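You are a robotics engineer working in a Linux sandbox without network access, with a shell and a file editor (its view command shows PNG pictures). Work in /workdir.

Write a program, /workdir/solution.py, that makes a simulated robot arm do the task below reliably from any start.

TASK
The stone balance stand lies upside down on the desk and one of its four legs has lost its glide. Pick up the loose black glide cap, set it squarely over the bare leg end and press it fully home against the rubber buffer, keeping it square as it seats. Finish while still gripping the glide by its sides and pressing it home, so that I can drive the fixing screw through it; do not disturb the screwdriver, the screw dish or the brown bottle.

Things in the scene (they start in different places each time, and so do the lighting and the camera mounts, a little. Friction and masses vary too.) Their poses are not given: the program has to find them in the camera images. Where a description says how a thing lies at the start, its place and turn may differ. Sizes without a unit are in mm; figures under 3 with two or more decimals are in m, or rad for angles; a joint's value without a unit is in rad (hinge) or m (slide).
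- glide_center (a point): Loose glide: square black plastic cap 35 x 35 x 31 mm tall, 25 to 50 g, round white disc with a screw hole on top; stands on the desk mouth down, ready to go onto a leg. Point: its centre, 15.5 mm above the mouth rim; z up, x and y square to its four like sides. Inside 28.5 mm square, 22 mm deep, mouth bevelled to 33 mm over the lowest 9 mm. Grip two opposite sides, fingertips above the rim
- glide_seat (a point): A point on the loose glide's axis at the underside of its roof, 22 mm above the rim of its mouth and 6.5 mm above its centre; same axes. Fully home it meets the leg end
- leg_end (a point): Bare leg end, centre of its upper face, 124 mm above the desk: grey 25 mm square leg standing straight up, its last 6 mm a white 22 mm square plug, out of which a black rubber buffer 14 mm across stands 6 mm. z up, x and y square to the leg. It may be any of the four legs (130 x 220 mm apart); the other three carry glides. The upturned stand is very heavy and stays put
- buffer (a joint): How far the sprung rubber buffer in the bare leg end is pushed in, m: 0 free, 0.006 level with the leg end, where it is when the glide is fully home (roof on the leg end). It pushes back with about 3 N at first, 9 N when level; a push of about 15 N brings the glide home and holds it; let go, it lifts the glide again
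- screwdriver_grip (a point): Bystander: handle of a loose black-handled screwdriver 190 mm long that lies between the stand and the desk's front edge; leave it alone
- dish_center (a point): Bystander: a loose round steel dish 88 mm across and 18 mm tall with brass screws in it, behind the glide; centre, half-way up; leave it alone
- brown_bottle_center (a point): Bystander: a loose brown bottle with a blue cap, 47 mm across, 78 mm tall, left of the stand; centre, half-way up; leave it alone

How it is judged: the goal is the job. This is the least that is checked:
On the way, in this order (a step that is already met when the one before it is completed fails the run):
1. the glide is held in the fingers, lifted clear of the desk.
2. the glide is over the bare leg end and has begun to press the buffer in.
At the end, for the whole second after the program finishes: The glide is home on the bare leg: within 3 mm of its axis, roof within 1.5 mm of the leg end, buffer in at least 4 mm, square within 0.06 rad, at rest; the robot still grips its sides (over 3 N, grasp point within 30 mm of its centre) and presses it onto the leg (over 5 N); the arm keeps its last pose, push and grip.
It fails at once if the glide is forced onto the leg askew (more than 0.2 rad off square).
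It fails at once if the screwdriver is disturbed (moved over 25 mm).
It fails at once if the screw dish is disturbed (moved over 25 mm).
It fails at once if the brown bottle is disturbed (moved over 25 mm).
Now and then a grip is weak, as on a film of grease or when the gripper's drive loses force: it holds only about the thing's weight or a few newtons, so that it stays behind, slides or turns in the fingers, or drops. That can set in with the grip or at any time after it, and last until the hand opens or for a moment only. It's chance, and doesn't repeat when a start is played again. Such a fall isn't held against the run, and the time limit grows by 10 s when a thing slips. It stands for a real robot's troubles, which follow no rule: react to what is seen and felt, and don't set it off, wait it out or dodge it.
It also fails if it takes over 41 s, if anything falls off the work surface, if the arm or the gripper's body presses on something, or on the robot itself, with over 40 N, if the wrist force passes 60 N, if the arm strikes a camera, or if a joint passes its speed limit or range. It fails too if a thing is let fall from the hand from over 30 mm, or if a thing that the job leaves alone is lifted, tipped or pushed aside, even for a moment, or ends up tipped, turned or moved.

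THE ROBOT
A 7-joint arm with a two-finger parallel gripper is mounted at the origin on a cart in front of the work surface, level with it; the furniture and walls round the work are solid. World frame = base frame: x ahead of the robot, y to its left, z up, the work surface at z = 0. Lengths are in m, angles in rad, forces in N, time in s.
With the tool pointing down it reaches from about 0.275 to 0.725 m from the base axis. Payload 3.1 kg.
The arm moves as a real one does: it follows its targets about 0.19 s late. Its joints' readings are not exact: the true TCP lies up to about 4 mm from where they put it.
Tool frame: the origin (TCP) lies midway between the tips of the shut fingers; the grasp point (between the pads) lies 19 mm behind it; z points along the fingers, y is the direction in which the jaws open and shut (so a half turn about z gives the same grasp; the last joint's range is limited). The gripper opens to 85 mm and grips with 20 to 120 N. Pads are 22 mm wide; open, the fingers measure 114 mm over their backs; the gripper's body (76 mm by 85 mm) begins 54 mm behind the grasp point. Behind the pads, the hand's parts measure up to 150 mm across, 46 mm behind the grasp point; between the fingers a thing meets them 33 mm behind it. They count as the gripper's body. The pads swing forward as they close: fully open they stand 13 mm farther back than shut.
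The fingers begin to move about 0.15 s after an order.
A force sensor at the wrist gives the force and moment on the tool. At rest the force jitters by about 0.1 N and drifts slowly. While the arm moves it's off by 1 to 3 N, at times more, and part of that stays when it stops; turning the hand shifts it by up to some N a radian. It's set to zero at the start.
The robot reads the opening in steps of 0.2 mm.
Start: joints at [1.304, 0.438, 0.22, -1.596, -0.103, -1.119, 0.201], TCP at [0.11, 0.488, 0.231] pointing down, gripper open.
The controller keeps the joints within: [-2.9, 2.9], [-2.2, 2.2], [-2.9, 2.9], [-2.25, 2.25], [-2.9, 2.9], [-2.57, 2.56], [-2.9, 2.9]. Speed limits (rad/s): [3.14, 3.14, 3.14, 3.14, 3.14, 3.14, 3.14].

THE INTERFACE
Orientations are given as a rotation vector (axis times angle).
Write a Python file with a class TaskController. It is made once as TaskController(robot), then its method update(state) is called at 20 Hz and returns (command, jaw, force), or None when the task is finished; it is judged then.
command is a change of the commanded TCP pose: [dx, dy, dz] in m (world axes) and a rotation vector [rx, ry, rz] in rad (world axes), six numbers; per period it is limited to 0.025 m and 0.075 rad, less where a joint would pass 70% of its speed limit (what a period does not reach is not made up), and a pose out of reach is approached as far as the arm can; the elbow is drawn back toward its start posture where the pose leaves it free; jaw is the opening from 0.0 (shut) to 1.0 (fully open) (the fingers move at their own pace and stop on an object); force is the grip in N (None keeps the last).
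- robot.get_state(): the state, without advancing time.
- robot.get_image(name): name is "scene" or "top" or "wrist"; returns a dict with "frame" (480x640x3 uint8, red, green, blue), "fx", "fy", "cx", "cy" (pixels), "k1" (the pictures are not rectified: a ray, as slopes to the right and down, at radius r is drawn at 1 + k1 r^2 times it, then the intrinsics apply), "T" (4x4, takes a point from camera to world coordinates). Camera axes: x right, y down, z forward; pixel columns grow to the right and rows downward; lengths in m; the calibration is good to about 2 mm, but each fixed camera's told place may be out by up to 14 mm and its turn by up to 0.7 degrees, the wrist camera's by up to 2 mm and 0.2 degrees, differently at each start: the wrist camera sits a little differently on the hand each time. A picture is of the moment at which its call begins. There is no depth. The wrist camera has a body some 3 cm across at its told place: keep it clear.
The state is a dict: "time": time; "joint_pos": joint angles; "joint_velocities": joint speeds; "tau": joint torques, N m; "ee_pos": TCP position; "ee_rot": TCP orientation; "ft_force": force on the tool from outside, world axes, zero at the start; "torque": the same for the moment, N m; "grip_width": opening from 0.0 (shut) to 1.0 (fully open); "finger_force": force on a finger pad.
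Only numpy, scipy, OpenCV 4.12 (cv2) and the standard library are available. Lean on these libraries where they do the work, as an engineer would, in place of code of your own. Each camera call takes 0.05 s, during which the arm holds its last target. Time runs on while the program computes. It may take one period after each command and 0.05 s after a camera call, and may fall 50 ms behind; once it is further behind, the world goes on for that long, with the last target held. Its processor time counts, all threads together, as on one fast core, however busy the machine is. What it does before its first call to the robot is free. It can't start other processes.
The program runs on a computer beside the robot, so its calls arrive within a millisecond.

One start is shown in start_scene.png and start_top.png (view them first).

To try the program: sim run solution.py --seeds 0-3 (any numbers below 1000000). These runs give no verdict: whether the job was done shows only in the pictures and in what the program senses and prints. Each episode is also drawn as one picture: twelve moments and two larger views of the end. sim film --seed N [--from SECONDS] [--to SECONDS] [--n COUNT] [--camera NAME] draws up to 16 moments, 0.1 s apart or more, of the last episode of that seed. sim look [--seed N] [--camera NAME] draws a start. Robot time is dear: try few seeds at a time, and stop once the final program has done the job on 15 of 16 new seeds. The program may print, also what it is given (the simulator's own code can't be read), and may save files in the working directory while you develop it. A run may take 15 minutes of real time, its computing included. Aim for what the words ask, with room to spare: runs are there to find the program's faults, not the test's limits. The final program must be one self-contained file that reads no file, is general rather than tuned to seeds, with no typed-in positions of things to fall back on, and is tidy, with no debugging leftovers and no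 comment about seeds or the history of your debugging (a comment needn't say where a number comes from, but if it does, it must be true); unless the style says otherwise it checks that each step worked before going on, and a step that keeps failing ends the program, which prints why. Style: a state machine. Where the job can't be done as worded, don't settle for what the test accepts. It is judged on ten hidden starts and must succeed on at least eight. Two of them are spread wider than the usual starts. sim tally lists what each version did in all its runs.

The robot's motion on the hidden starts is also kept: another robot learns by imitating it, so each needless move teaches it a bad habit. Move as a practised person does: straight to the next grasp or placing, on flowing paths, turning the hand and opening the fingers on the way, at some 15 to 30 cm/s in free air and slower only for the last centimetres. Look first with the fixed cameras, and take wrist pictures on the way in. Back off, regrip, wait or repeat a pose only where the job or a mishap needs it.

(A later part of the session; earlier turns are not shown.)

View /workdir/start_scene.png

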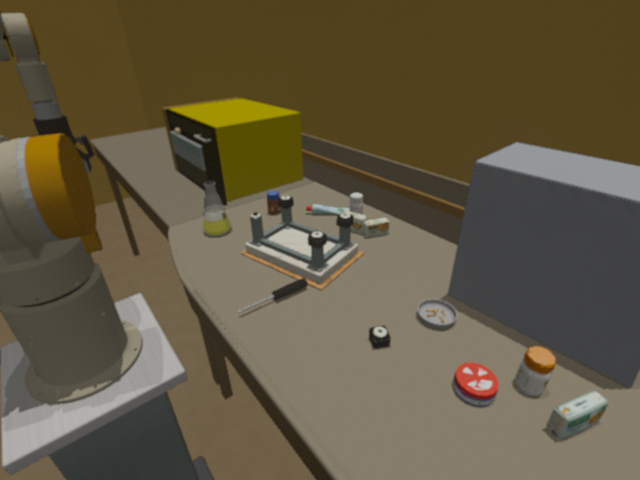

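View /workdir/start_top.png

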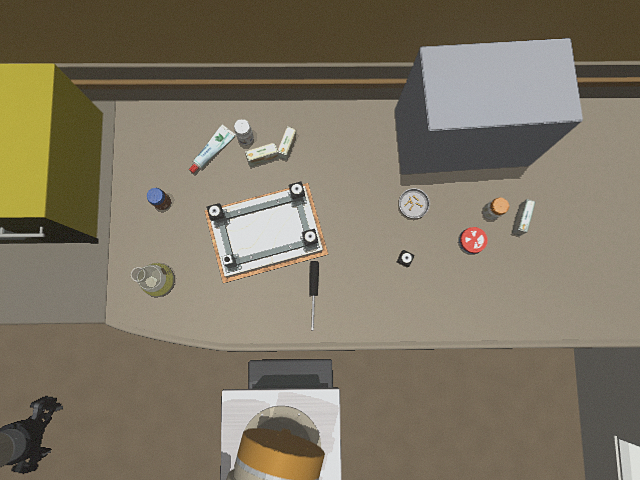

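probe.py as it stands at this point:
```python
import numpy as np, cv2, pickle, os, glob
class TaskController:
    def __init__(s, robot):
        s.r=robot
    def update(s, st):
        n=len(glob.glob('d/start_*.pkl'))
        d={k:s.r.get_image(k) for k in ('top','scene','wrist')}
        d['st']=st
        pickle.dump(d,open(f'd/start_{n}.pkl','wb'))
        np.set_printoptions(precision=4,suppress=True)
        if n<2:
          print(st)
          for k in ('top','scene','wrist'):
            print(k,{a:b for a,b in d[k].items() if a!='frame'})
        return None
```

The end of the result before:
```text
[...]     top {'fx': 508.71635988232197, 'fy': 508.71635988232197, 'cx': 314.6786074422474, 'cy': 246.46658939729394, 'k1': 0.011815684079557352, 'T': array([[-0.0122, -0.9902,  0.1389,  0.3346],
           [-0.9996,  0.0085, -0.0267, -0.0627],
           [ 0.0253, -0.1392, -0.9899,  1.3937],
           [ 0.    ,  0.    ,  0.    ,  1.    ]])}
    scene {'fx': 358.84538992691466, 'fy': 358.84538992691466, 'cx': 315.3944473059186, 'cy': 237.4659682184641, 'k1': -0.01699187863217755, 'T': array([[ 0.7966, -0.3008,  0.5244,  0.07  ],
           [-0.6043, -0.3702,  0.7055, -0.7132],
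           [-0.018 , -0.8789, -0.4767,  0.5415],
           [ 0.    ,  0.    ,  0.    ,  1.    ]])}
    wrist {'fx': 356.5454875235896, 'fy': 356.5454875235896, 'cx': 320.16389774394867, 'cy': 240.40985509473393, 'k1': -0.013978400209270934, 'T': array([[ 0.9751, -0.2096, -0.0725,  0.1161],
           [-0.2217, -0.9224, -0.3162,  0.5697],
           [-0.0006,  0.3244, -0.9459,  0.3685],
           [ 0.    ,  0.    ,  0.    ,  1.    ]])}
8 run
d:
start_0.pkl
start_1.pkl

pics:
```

```bash
cd /workdir; ls -la d . pics; cat > probe.py <<'E'
import numpy as np, cv2, pickle, os, glob
class TaskController:
    def __init__(s, robot):
        s.r=robot
    def update(s, st):
        d={k:s.r.get_image(k) for k in ('top','scene','wrist')}
        d['st']=st
        n='%06d'%int(d['top']['T'][0,3]*1e6)
        pickle.dump(d,open(f'd/start_{n}.pkl','wb'))
        print(n)
        return None
E
rm d/*; sim run probe.py --seeds 0-15 | grep -v -e peaks -e printed; ls d; sim tally
```

```text
.:
total 892
drwxr-xr-x  4 agent agent   4096 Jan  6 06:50 .
drwxr-xr-x 23 root  root    4096 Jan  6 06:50 ..
drwxr-xr-x  2 agent agent   4096 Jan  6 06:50 d
drwxr-xr-x  2 agent agent   4096 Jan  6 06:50 pics
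-rw-r--r--  1 agent agent    531 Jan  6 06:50 probe.py
-rw-r--r--  1 agent agent 394795 Jan  1  1970 start_scene.png
-rw-r--r--  1 agent agent 494681 Jan  1  1970 start_top.png

d:
total 5416
drwxr-xr-x 2 agent agent    4096 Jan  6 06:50 .
drwxr-xr-x 4 agent agent    4096 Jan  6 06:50 ..
-rw-r--r-- 1 agent agent 2766436 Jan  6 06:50 start_0.pkl
-rw-r--r-- 1 agent agent 2766436 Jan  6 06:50 start_1.pkl

pics:
total 8
drwxr-xr-x 2 agent agent 4096 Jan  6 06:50 .
drwxr-xr-x 4 agent agent 4096 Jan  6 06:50 ..
seed 0: ran (1.45 s)
    345380
seed 1: ran (1.45 s)
    335262
seed 2: ran (1.45 s)
    328547
seed 3: ran (1.45 s)
    342867
seed 4: ran (1.45 s)
    339093
seed 5: ran (1.45 s)
    316025
seed 6: ran (1.45 s)
    320268
seed 7: ran (1.45 s)
    334571
seed 8: ran (1.45 s)
    314720
seed 9: ran (1.45 s)
    318691
seed 10: ran (1.45 s)
    329244
seed 11: ran (1.45 s)
    312581
seed 12: ran (1.45 s)
    316400
seed 13: ran (1.45 s)
    339668
seed 14: ran (1.45 s)
    314597
seed 15: ran (1.45 s)
    323924
16 run
start_312581.pkl
start_314597.pkl
start_314720.pkl
start_316025.pkl
start_316400.pkl
start_318691.pkl
start_320268.pkl
start_323924.pkl
start_328547.pkl
start_329244.pkl
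start_334571.pkl
start_335262.pkl
start_339093.pkl
start_339668.pkl
start_342867.pkl
start_345380.pkl
version 1, probe.py: 8 runs, on seeds 0-7; peak wrist force 0 N, highest fall 0 mm, largest shift of a thing to be left alone 0 mm
version 2, probe.py: 16 runs, on seeds 0-15; peak wrist force 0 N, highest fall 0 mm, largest shift of a thing to be left alone 0 mm
The program as it stands hasn't run.
```

```bash
cd /workdir; i=0; for n in 345380 335262 328547 342867 339093 316025 320268 334571 314720 318691 329244 312581 316400 339668 314597 323924; do mv d/start_$n.pkl d/s$i.pkl; i=$((i+1)); done
python3 -c "
import pickle,cv2,numpy as np
D=[pickle.load(open(f'd/s{i}.pkl','rb')) for i in range(16)]
t=[d['top']['frame'][60:380,60:600,::-1] for d in D]
cv2.imwrite('pics/a.png',np.vstack([np.hstack(t[i*3:i*3+3]) for i in range(5)]))
t=[cv2.resize(d['top']['frame'][150:310,180:460,::-1],None,fx=3,fy=3,interpolation=cv2.INTER_CUBIC) for d in D]
cv2.imwrite('pics/b.png',np.vstack([np.hstack(t[i*2:i*2+2]) for i in range(3)]))
cv2.imwrite('pics/c.png',np.hstack([D[0]['wrist']['frame'][...,::-1],D[0]['scene']['frame'][...,::-1]]))
"
```

View /workdir/pics/a.png

View /workdir/pics/b.png

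View /workdir/pics/c.png

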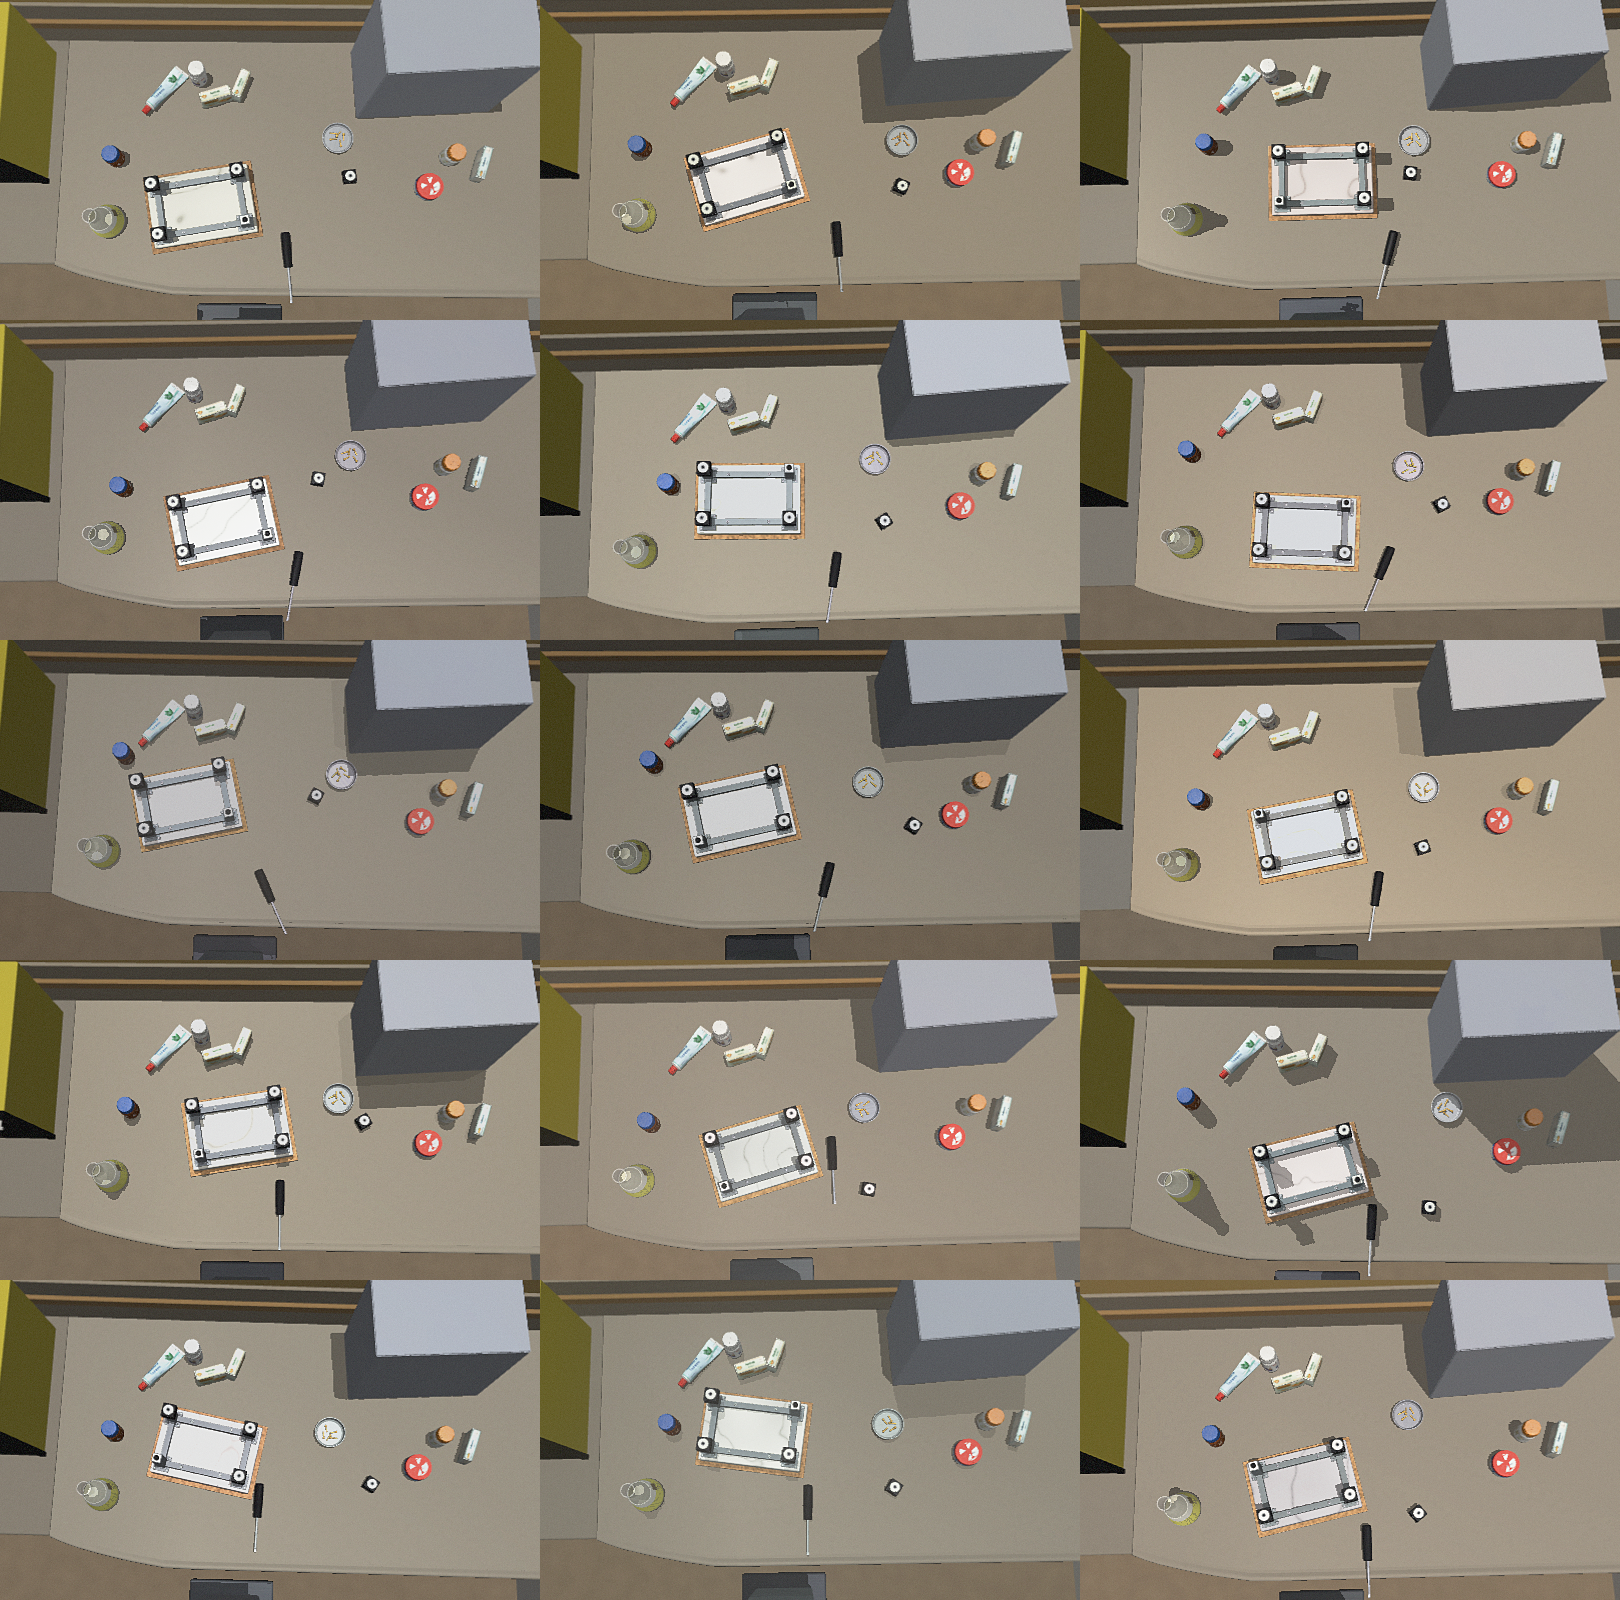

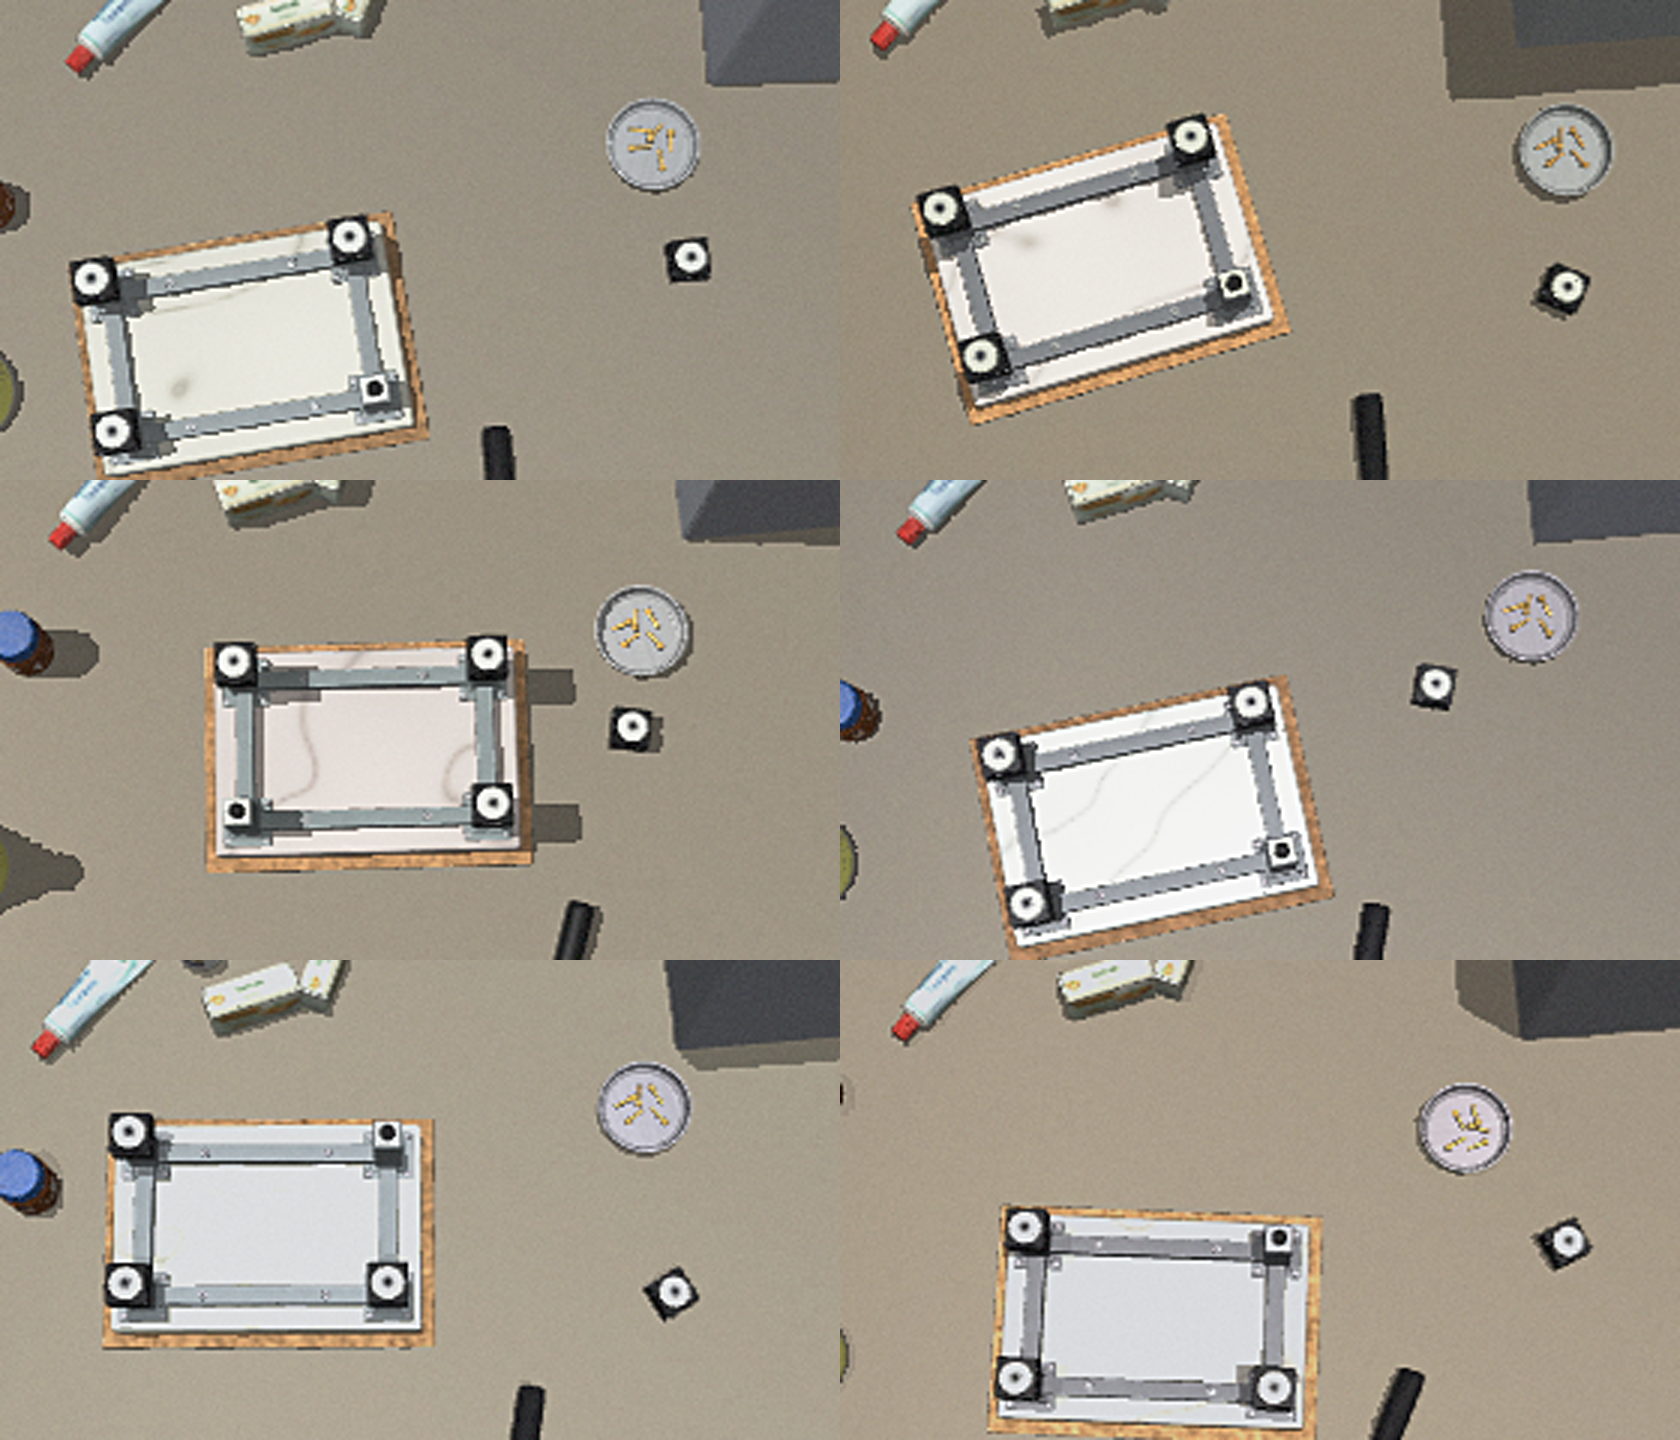

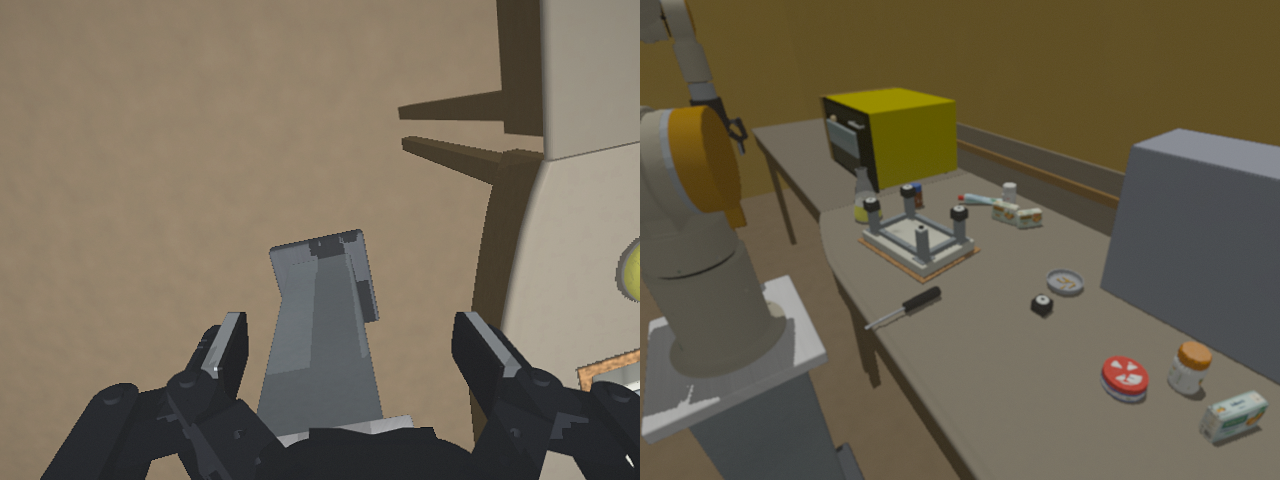

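```bash
cd /workdir; cat > t1.py <<'E'
import pickle,cv2,numpy as np,itertools,time
from scipy.spatial.transform import Rotation as Rot
np.set_printoptions(precision=4,suppress=True,linewidth=160)
class View:
    def __init__(s,im):
        s.rgb=im['frame']; s.gray=cv2.cvtColor(s.rgb,cv2.COLOR_RGB2GRAY).astype(np.float32)
        s.f=np.array([im['fx'],im['fy']]); s.c=np.array([im['cx'],im['cy']]); s.k1=im['k1']
        T=np.asarray(im['T']); s.R=T[:3,:3]; s.p=T[:3,3]
    def project(s,P):
        q=(P-s.p)@s.R; u=q[...,:2]/q[...,2:]
        return u*(1+s.k1*(u*u).sum(-1,keepdims=True))*s.f+s.c
    def lift(s,px,z):
        d=(np.asarray(px,float)-s.c)/s.f; u=d
        for _ in range(4): u=d/(1+s.k1*(u*u).sum(-1,keepdims=True))
        r=np.concatenate([u,np.ones_like(u[...,:1])],-1)@s.R.T
        return s.p+r*(z-s.p[2])/r[...,2:]
def templ(mm):
    n=int(round(17/mm)); k=8
    g=(np.arange((2*n+1)*k)+.5)/k-.5-n
    r=np.hypot(*np.meshgrid(g,g))*mm
    t=((r<12.5)&(r>3)).astype(np.float32)
    t=cv2.resize(t,(2*n+1,2*n+1),interpolation=cv2.INTER_AREA)
    g=np.arange(2*n+1)-n
    return t,(np.hypot(*np.meshgrid(g,g))*mm<17.8).astype(np.float32)
if __name__=='__main__':
  for i in range(16):
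    d=pickle.load(open(f'd/s{i}.pkl','rb')); v=View(d['top'])
    t0=time.time()
    t,m=templ((v.p[2]-.08)/v.f[0]*1e3)
    n=t.shape[0]//2
    s=np.nan_to_num(cv2.matchTemplate(v.gray,t,cv2.TM_CCOEFF_NORMED,mask=m),posinf=0,neginf=0)
    pk=np.argwhere((s==cv2.dilate(s,np.ones((9,9))))&(s>.45))
    pk=sorted(pk,key=lambda p:-s[tuple(p)])[:7]
    print(i,[(round(float(s[tuple(p)]),2)) for p in pk],time.time()-t0)
    P=[v.lift(p[::-1]+n,.133)[:2] for p in pk[:4]]
    j=np.argmin([p[1] for p in P]); print('   glide',v.lift(pk[j][::-1]+n,.031)[:2],[p for k,p in enumerate(P) if k!=j])
  d=pickle.load(open(f'd/s0.pkl','rb'));st=d['st'];R=Rot.from_rotvec(st['ee_rot']).as_matrix();T=d['wrist']['T']
  print(R,R.T@(T[:3,3]-st['ee_pos']),R.T@T[:3,:3])
  v=View(d['top']);print(v.lift(np.array([[416,178],[545,170]]),0))
E
python3 t1.py
```

```text
0 [0.9, 0.8, 0.78, 0.75, 0.68, 0.67, 0.66] 0.16775774955749512
   glide [ 0.5827 -0.3238] [array([ 0.584 , -0.0148]), array([0.5485, 0.2027]), array([0.4197, 0.1817])]
1 [0.93, 0.83, 0.82, 0.76, 0.67, 0.67, 0.66] 0.17351317405700684
   glide [ 0.5052 -0.3592] [array([0.5684, 0.1854]), array([ 0.6261, -0.0243]), array([0.4441, 0.1523])]
2 [0.89, 0.84, 0.81, 0.78, 0.65, 0.63, 0.63] 0.17124557495117188
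   glide [ 0.5729 -0.2837] [array([0.6246, 0.0751]), array([ 0.6227, -0.1471]), array([ 0.4937, -0.1473])]
3 [0.88, 0.82, 0.79, 0.78, 0.68, 0.65, 0.64] 0.16991662979125977
   glide [ 0.6062 -0.2585] [array([0.5315, 0.1311]), array([ 0.5732, -0.0851]), array([0.4032, 0.1045])]
4 [0.89, 0.8, 0.79, 0.77, 0.69, 0.63, 0.61] 0.1750807762145996
   glide [ 0.4997 -0.3206] [array([0.6393, 0.1486]), array([ 0.504 , -0.0661]), array([0.5122, 0.1524])]
5 [0.9, 0.79, 0.76, 0.76, 0.65, 0.63, 0.62] 0.172621488571167
   glide [ 0.5401 -0.3759] [array([0.5456, 0.1104]), array([0.4175, 0.1183]), array([ 0.4045, -0.0988])]
6 [0.88, 0.88, 0.83, 0.8, 0.71, 0.64, 0.62] 0.1739647388458252
   glide [ 0.6174 -0.2559] [array([0.6741, 0.0136]), array([0.6252, 0.2278]), array([0.4971, 0.1995])]
7 [0.86, 0.81, 0.75, 0.74, 0.67, 0.66, 0.65] 0.17115068435668945
   glide [ 0.5297 -0.4245] [array([ 0.6542, -0.0409]), array([ 0.5281, -0.0677]), array([0.6089, 0.1729])]
8 [0.92, 0.81, 0.81, 0.76, 0.72, 0.65, 0.63] 0.1759965419769287
   glide [ 0.481  -0.3328] [array([ 0.4768, -0.1324]), array([ 0.6054, -0.1086]), array([0.44  , 0.0869])]
9 [0.93, 0.91, 0.88, 0.87, 0.64, 0.62, 0.61] 0.17308330535888672
   glide [ 0.6242 -0.3593] [array([ 0.6783, -0.1057]), array([0.6425, 0.1107]), array([ 0.5509, -0.1264])]
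10 [0.89, 0.87, 0.82, 0.79, 0.69, 0.68, 0.66] 0.17618131637573242
   glide [ 0.4084 -0.2929] [array([ 0.6029, -0.0851]), array([ 0.479 , -0.1198]), array([0.5462, 0.1277])]
11 [0.83, 0.8, 0.78, 0.75, 0.68, 0.66, 0.65] 0.18159270286560059
   glide [ 0.3818 -0.3254] [array([0.509 , 0.1179]), array([ 0.5679, -0.0926]), array([0.3843, 0.0837])]
12 [0.87, 0.86, 0.85, 0.77, 0.65, 0.64, 0.64] 0.18770313262939453
   glide [ 0.4978 -0.3991] [array([0.6688, 0.1551]), array([ 0.625 , -0.0605]), array([ 0.4982, -0.0351])]
13 [0.85, 0.83, 0.83, 0.77, 0.7, 0.66, 0.66] 0.16628766059875488
   glide [ 0.4689 -0.3273] [array([0.7113, 0.154 ]), array([0.5828, 0.1716]), array([ 0.5493, -0.0451])]
14 [0.85, 0.82, 0.76, 0.74, 0.66, 0.65, 0.64] 0.18146276473999023
   glide [ 0.4197 -0.2822] [array([ 0.5904, -0.0687]), array([ 0.4622, -0.0964]), array([0.4136, 0.1182])]
15 [0.9, 0.84, 0.83, 0.78, 0.67, 0.63, 0.62] 0.1794447898864746
   glide [ 0.4552 -0.4303] [array([ 0.5738, -0.1415]), array([0.6327, 0.0697]), array([0.509 , 0.1061])]
[[ 0.2206  0.9754 -0.0034]
 [ 0.9753 -0.2206 -0.0072]
 [-0.0078 -0.0017 -1.    ]] [ 0.0814 -0.012  -0.1417] [[-0.0012 -0.9484 -0.3171]
 [ 1.     -0.0015  0.0007]
 [-0.0011 -0.3171  0.9484]]
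[[ 0.7528 -0.3519  0.    ]
 [ 0.775  -0.7202  0.    ]]
```

```bash
cd /workdir; cat > probe.py <<'E'
import numpy as np, cv2, pickle
from scipy.spatial.transform import Rotation as Rot
G={345380:((.5827,-.3238),(.455,-.035)),320268:((.6174,-.2559),(.546,-.015))}
def Rz(y): return Rot.from_matrix([[np.cos(y),np.sin(y),0],[np.sin(y),-np.cos(y),0],[0,0,-1]])
class TaskController:
    def __init__(s, robot):
        s.r=robot; s.g=None; s.log=[]; s.ims=[]; s.k=0
    def update(s, st):
        t=st['time']
        if s.g is None:
            s.n=int(s.r.get_image('top')['T'][0,3]*1e6); g,l=G[s.n]; s.g=1
            s.p=st['ee_pos'].copy(); s.R=Rot.from_rotvec(st['ee_rot']); 
            s.p0=np.r_[s.p,1.35]
            s.mv=[(0.1,4,np.r_[g,.227,0]-s.p0),(3.2,1.6,np.r_[0,0,-.16,0]),(5.6,1.2,np.r_[0,0,.16,0]),(6.2,2,np.r_[np.subtract(l,g),0,.15]),(8.2,1,np.r_[0,0,-.06,0])]
        if t>10.2:
            pickle.dump((s.log,s.ims),open(f'd/h{s.n}.pkl','wb')); return None
        s.k+=1
        if t>1.5 and s.k%4==0:
            s.ims.append((s.r.get_state(),s.r.get_image('wrist'))); t=s.r.get_state()['time']
        x=s.p0.copy()
        for t0,T,d in s.mv:
            u=np.clip((t-t0)/T,0,1); x+=d*u*u*(3-2*u)
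        dp=x[:3]-s.p; dp*=min(1,.0249/(np.linalg.norm(dp)+1e-9)); dr=(Rz(x[3])*s.R.inv()).as_rotvec(); dr*=min(1,.074/(np.linalg.norm(dr)+1e-9))
        s.p+=dp; s.R=Rot.from_rotvec(dr)*s.R
        s.log.append((st,t,s.p.copy(),s.R.as_rotvec()))
        return np.r_[dp,dr],(0.7 if t<6 else 35/85),40
E
sim run probe.py --seeds 0,6 || sim run probe.py --seeds 0; ls d pics
```

```text
seed 0: ran (11.64 s, 0.09 s of it while the program computed)
  peaks (forces smoothed over 0.04 s; joint_speed as a share of its limit): {'wrist_N': 2.1, 'joint_speed': 0.34}
seed 6: ran (11.55 s)
  peaks (forces smoothed over 0.04 s; joint_speed as a share of its limit): {'wrist_N': 2.01, 'joint_speed': 0.3}
seed 0 drawn, picture: /workdir/pics/film_26_0.png
seed 6 drawn, picture: /workdir/pics/film_26_6.png
2 run
d:
h320268.pkl
h345380.pkl
s0.pkl
s1.pkl
s10.pkl
s11.pkl
s12.pkl
s13.pkl
s14.pkl
s15.pkl
s2.pkl
s3.pkl
s4.pkl
s5.pkl
s6.pkl
s7.pkl
s8.pkl
s9.pkl

pics:
a.png
b.png
c.png
film_26_0.png
film_26_6.png
```

```bash
cd /workdir; cat > t2.py <<'E'
from t1 import *
rows=[]
for n in (345380,320268):
    log,ims=pickle.load(open(f'd/h{n}.pkl','rb'))
    ts=np.array([s['time'] for s,i in ims])
    sel=[np.argmin(abs(ts-t)) for t in (2.4,4.3,5.5,8.0,8.6,10.1)]
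    rows+= [np.hstack([ims[k][1]['frame'] for k in sel[:3]]),np.hstack([ims[k][1]['frame'] for k in sel[3:]])]
cv2.imwrite('pics/a.png',np.vstack(rows)[...,::-1])
for st,t,p,r in log[::5]:
    print(round(st['time'],2),round(t,2),p,(st['ee_pos']-p)*1e3,(Rot.from_rotvec(st['ee_rot'])*Rot.from_rotvec(r).inv()).as_rotvec(),st['ft_force'].round(1),st['grip_width'].__round__(3))
E
python3 t2.py
```

View /workdir/pics/a.png

```text
0.0 0.0 [0.1094 0.4867 0.2274] [0. 0. 0.] [-0.0072  0.0034 -0.0016] [0. 0. 0.] 0.999
0.3 0.3 [0.113  0.4813 0.2274] [-2.9656  7.5579  1.6439] [0.0025 0.0016 0.0072] [-0.4 -0.2  0.4] 0.858
0.55 0.55 [0.1272 0.4606 0.2274] [-12.0013  20.2691   3.7023] [ 0.0063 -0.0058  0.0372] [ 0.6  0.7 -0.2] 0.7
0.8 0.8 [0.1506 0.4264 0.2274] [-20.9828  32.4605   4.0684] [ 0.0069 -0.0049  0.0593] [-1.3 -0.2  0.9] 0.7
1.05 1.05 [0.1817 0.3809 0.2274] [-26.9449  42.746    4.2471] [ 0.0069 -0.0051  0.076 ] [ 0.5  0.2 -0.3] 0.7
1.3 1.3 [0.2191 0.3263 0.2273] [-32.3683  51.3497   4.3139] [ 0.0064 -0.0057  0.0913] [ 1.5  0.2 -0.3] 0.7
1.55 1.55 [0.2612 0.2647 0.2273] [-36.6967  58.0787   4.4571] [ 0.0062 -0.0065  0.1034] [ 2.4 -1.1  2.8] 0.7
1.85 1.9 [0.3207 0.1778 0.2273] [-47.8977  75.012    4.5971] [ 0.0066 -0.0074  0.1451] [-0.8 -0.1  0.8] 0.7
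2.2 2.2 [0.382  0.0882 0.2272] [-43.7411  67.9296   5.5334] [ 0.0081 -0.014   0.1181] [ 1.5 -1.2 -2.6] 0.7
2.5 2.5 [0.4386 0.0055 0.2272] [-45.3558  69.8001   5.3368] [ 0.0048 -0.0149  0.1187] [ 0.6 -2.4  0.8] 0.7
2.8 2.8 [ 0.4913 -0.0716  0.2271] [-44.0897  65.1095   5.9517] [ 0.0008 -0.0143  0.1096] [-0.9 -0.1  0.8] 0.7
3.1 3.15 [ 0.5448 -0.1498  0.2271] [-45.4462  67.8684   5.3416] [ 0.0027 -0.0129  0.1149] [0.8 1.5 0.1] 0.7
3.45 3.45 [ 0.5815 -0.2034  0.2165] [-28.5052  42.6377  14.5792] [-0.0001 -0.0132  0.0739] [ 1.7 -0.5  2.2] 0.7
3.75 3.75 [ 0.6064 -0.2398  0.1833] [-20.6141  29.3809  31.5491] [-0.0001 -0.0107  0.0508] [-0.6 -1.4 -0.4] 0.7
4.05 4.05 [ 0.6172 -0.2556  0.1395] [-10.1649  12.7112  40.6034] [-0.0006 -0.0053  0.0206] [-0.3 -0.7  1.3] 0.7
4.35 4.4 [ 0.6174 -0.2559  0.092 ] [ 3.0585  0.5513 45.4892] [-0.0041 -0.0141  0.0007] [1.3 0.2 1.4] 0.7
4.7 4.7 [ 0.6174 -0.2559  0.0688] [ 1.1652  1.1297 21.5266] [-0.0015 -0.0072 -0.0001] [ 0.  -0.7  0.4] 0.7
5.0 5.0 [ 0.6174 -0.2559  0.067 ] [0.9639 0.9864 5.5749] [-0.0014 -0.0071 -0.0004] [ 0.7 -0.5 -0.3] 0.7
5.3 5.3 [ 0.6174 -0.2559  0.067 ] [0.256  1.2302 1.7022] [-0.0005 -0.0047 -0.0005] [ 0.5 -0.5 -0. ] 0.7
5.6 5.65 [ 0.6174 -0.2559  0.0678] [0.7801 0.9185 2.0402] [-0.0014 -0.0064 -0.0006] [ 0.1 -0.9  0.2] 0.7
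5.95 5.95 [ 0.6174 -0.2559  0.0999] [  2.4965   0.7755 -23.4841] [-0.0021 -0.0114 -0.0003] [ 0.7 -0.   0.4] 0.7
6.25 6.25 [ 0.6173 -0.2555  0.157 ] [  1.6235   0.2604 -41.9227] [-0.0027 -0.0092 -0.0003] [ 0.9 -0.7  1.8] 0.545
6.55 6.55 [ 0.6116 -0.2363  0.2091] [  5.7003 -16.2787 -38.1236] [-0.0021 -0.0078 -0.0118] [-0.2 -2.2 -0.6] 0.411
6.85 6.9 [ 0.5973 -0.188   0.227 ] [ 14.0952 -46.7349  -6.6954] [-0.0082 -0.0143 -0.0334] [ 0.6 -1.2  1.9] 0.411
7.2 7.2 [ 0.5817 -0.1354  0.227 ] [ 13.0955 -39.2788   4.4312] [-0.0006 -0.004  -0.0223] [ 0.8 -0.1 -0.8] 0.411
7.5 7.5 [ 0.5661 -0.0829  0.227 ] [ 13.5649 -40.0883   5.3363] [-0.0009 -0.005  -0.0225] [ 1.1 -1.2 -0.6] 0.411
7.8 7.8 [ 0.5534 -0.0401  0.227 ] [ 11.4816 -33.5518   5.2389] [-0.0016 -0.0072 -0.0205] [ 0.3 -1.6  0.3] 0.411
8.1 8.15 [ 0.5461 -0.0154  0.227 ] [  7.0719 -18.7597   4.2256] [-0.0011 -0.0077 -0.0123] [-0.3 -1.7 -0.3] 0.411
8.45 8.45 [ 0.546  -0.015   0.2176] [ 1.4188 -1.3871 12.8269] [-0.0015 -0.0082 -0.0029] [ 0.4 -0.3  0.3] 0.411
8.75 8.75 [ 0.546  -0.015   0.1925] [ 1.8529  2.3796 26.7842] [ 0.0027 -0.0126 -0.001 ] [-0.2 -0.6  1.1] 0.411
9.05 9.05 [ 0.546  -0.015   0.1706] [ 1.3584  1.3979 21.3287] [ 0.0006 -0.0084 -0.0008] [ 0.7 -1.1  0.9] 0.411
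9.35 9.4 [ 0.546 -0.015  0.167] [1.0687 1.087  6.5792] [-0.0002 -0.0074 -0.0004] [ 1.1 -0.4 -0.6] 0.411
9.7 9.7 [ 0.546 -0.015  0.167] [1.2419 0.869  4.2314] [-0.0009 -0.0084 -0.0004] [ 0.6 -0.7 -0. ] 0.411
10.0 10.0 [ 0.546 -0.015  0.167] [0.9726 0.6361 3.9897] [-0.0016 -0.0079 -0.0006] [ 0.4 -0.6 -0.1] 0.411
```

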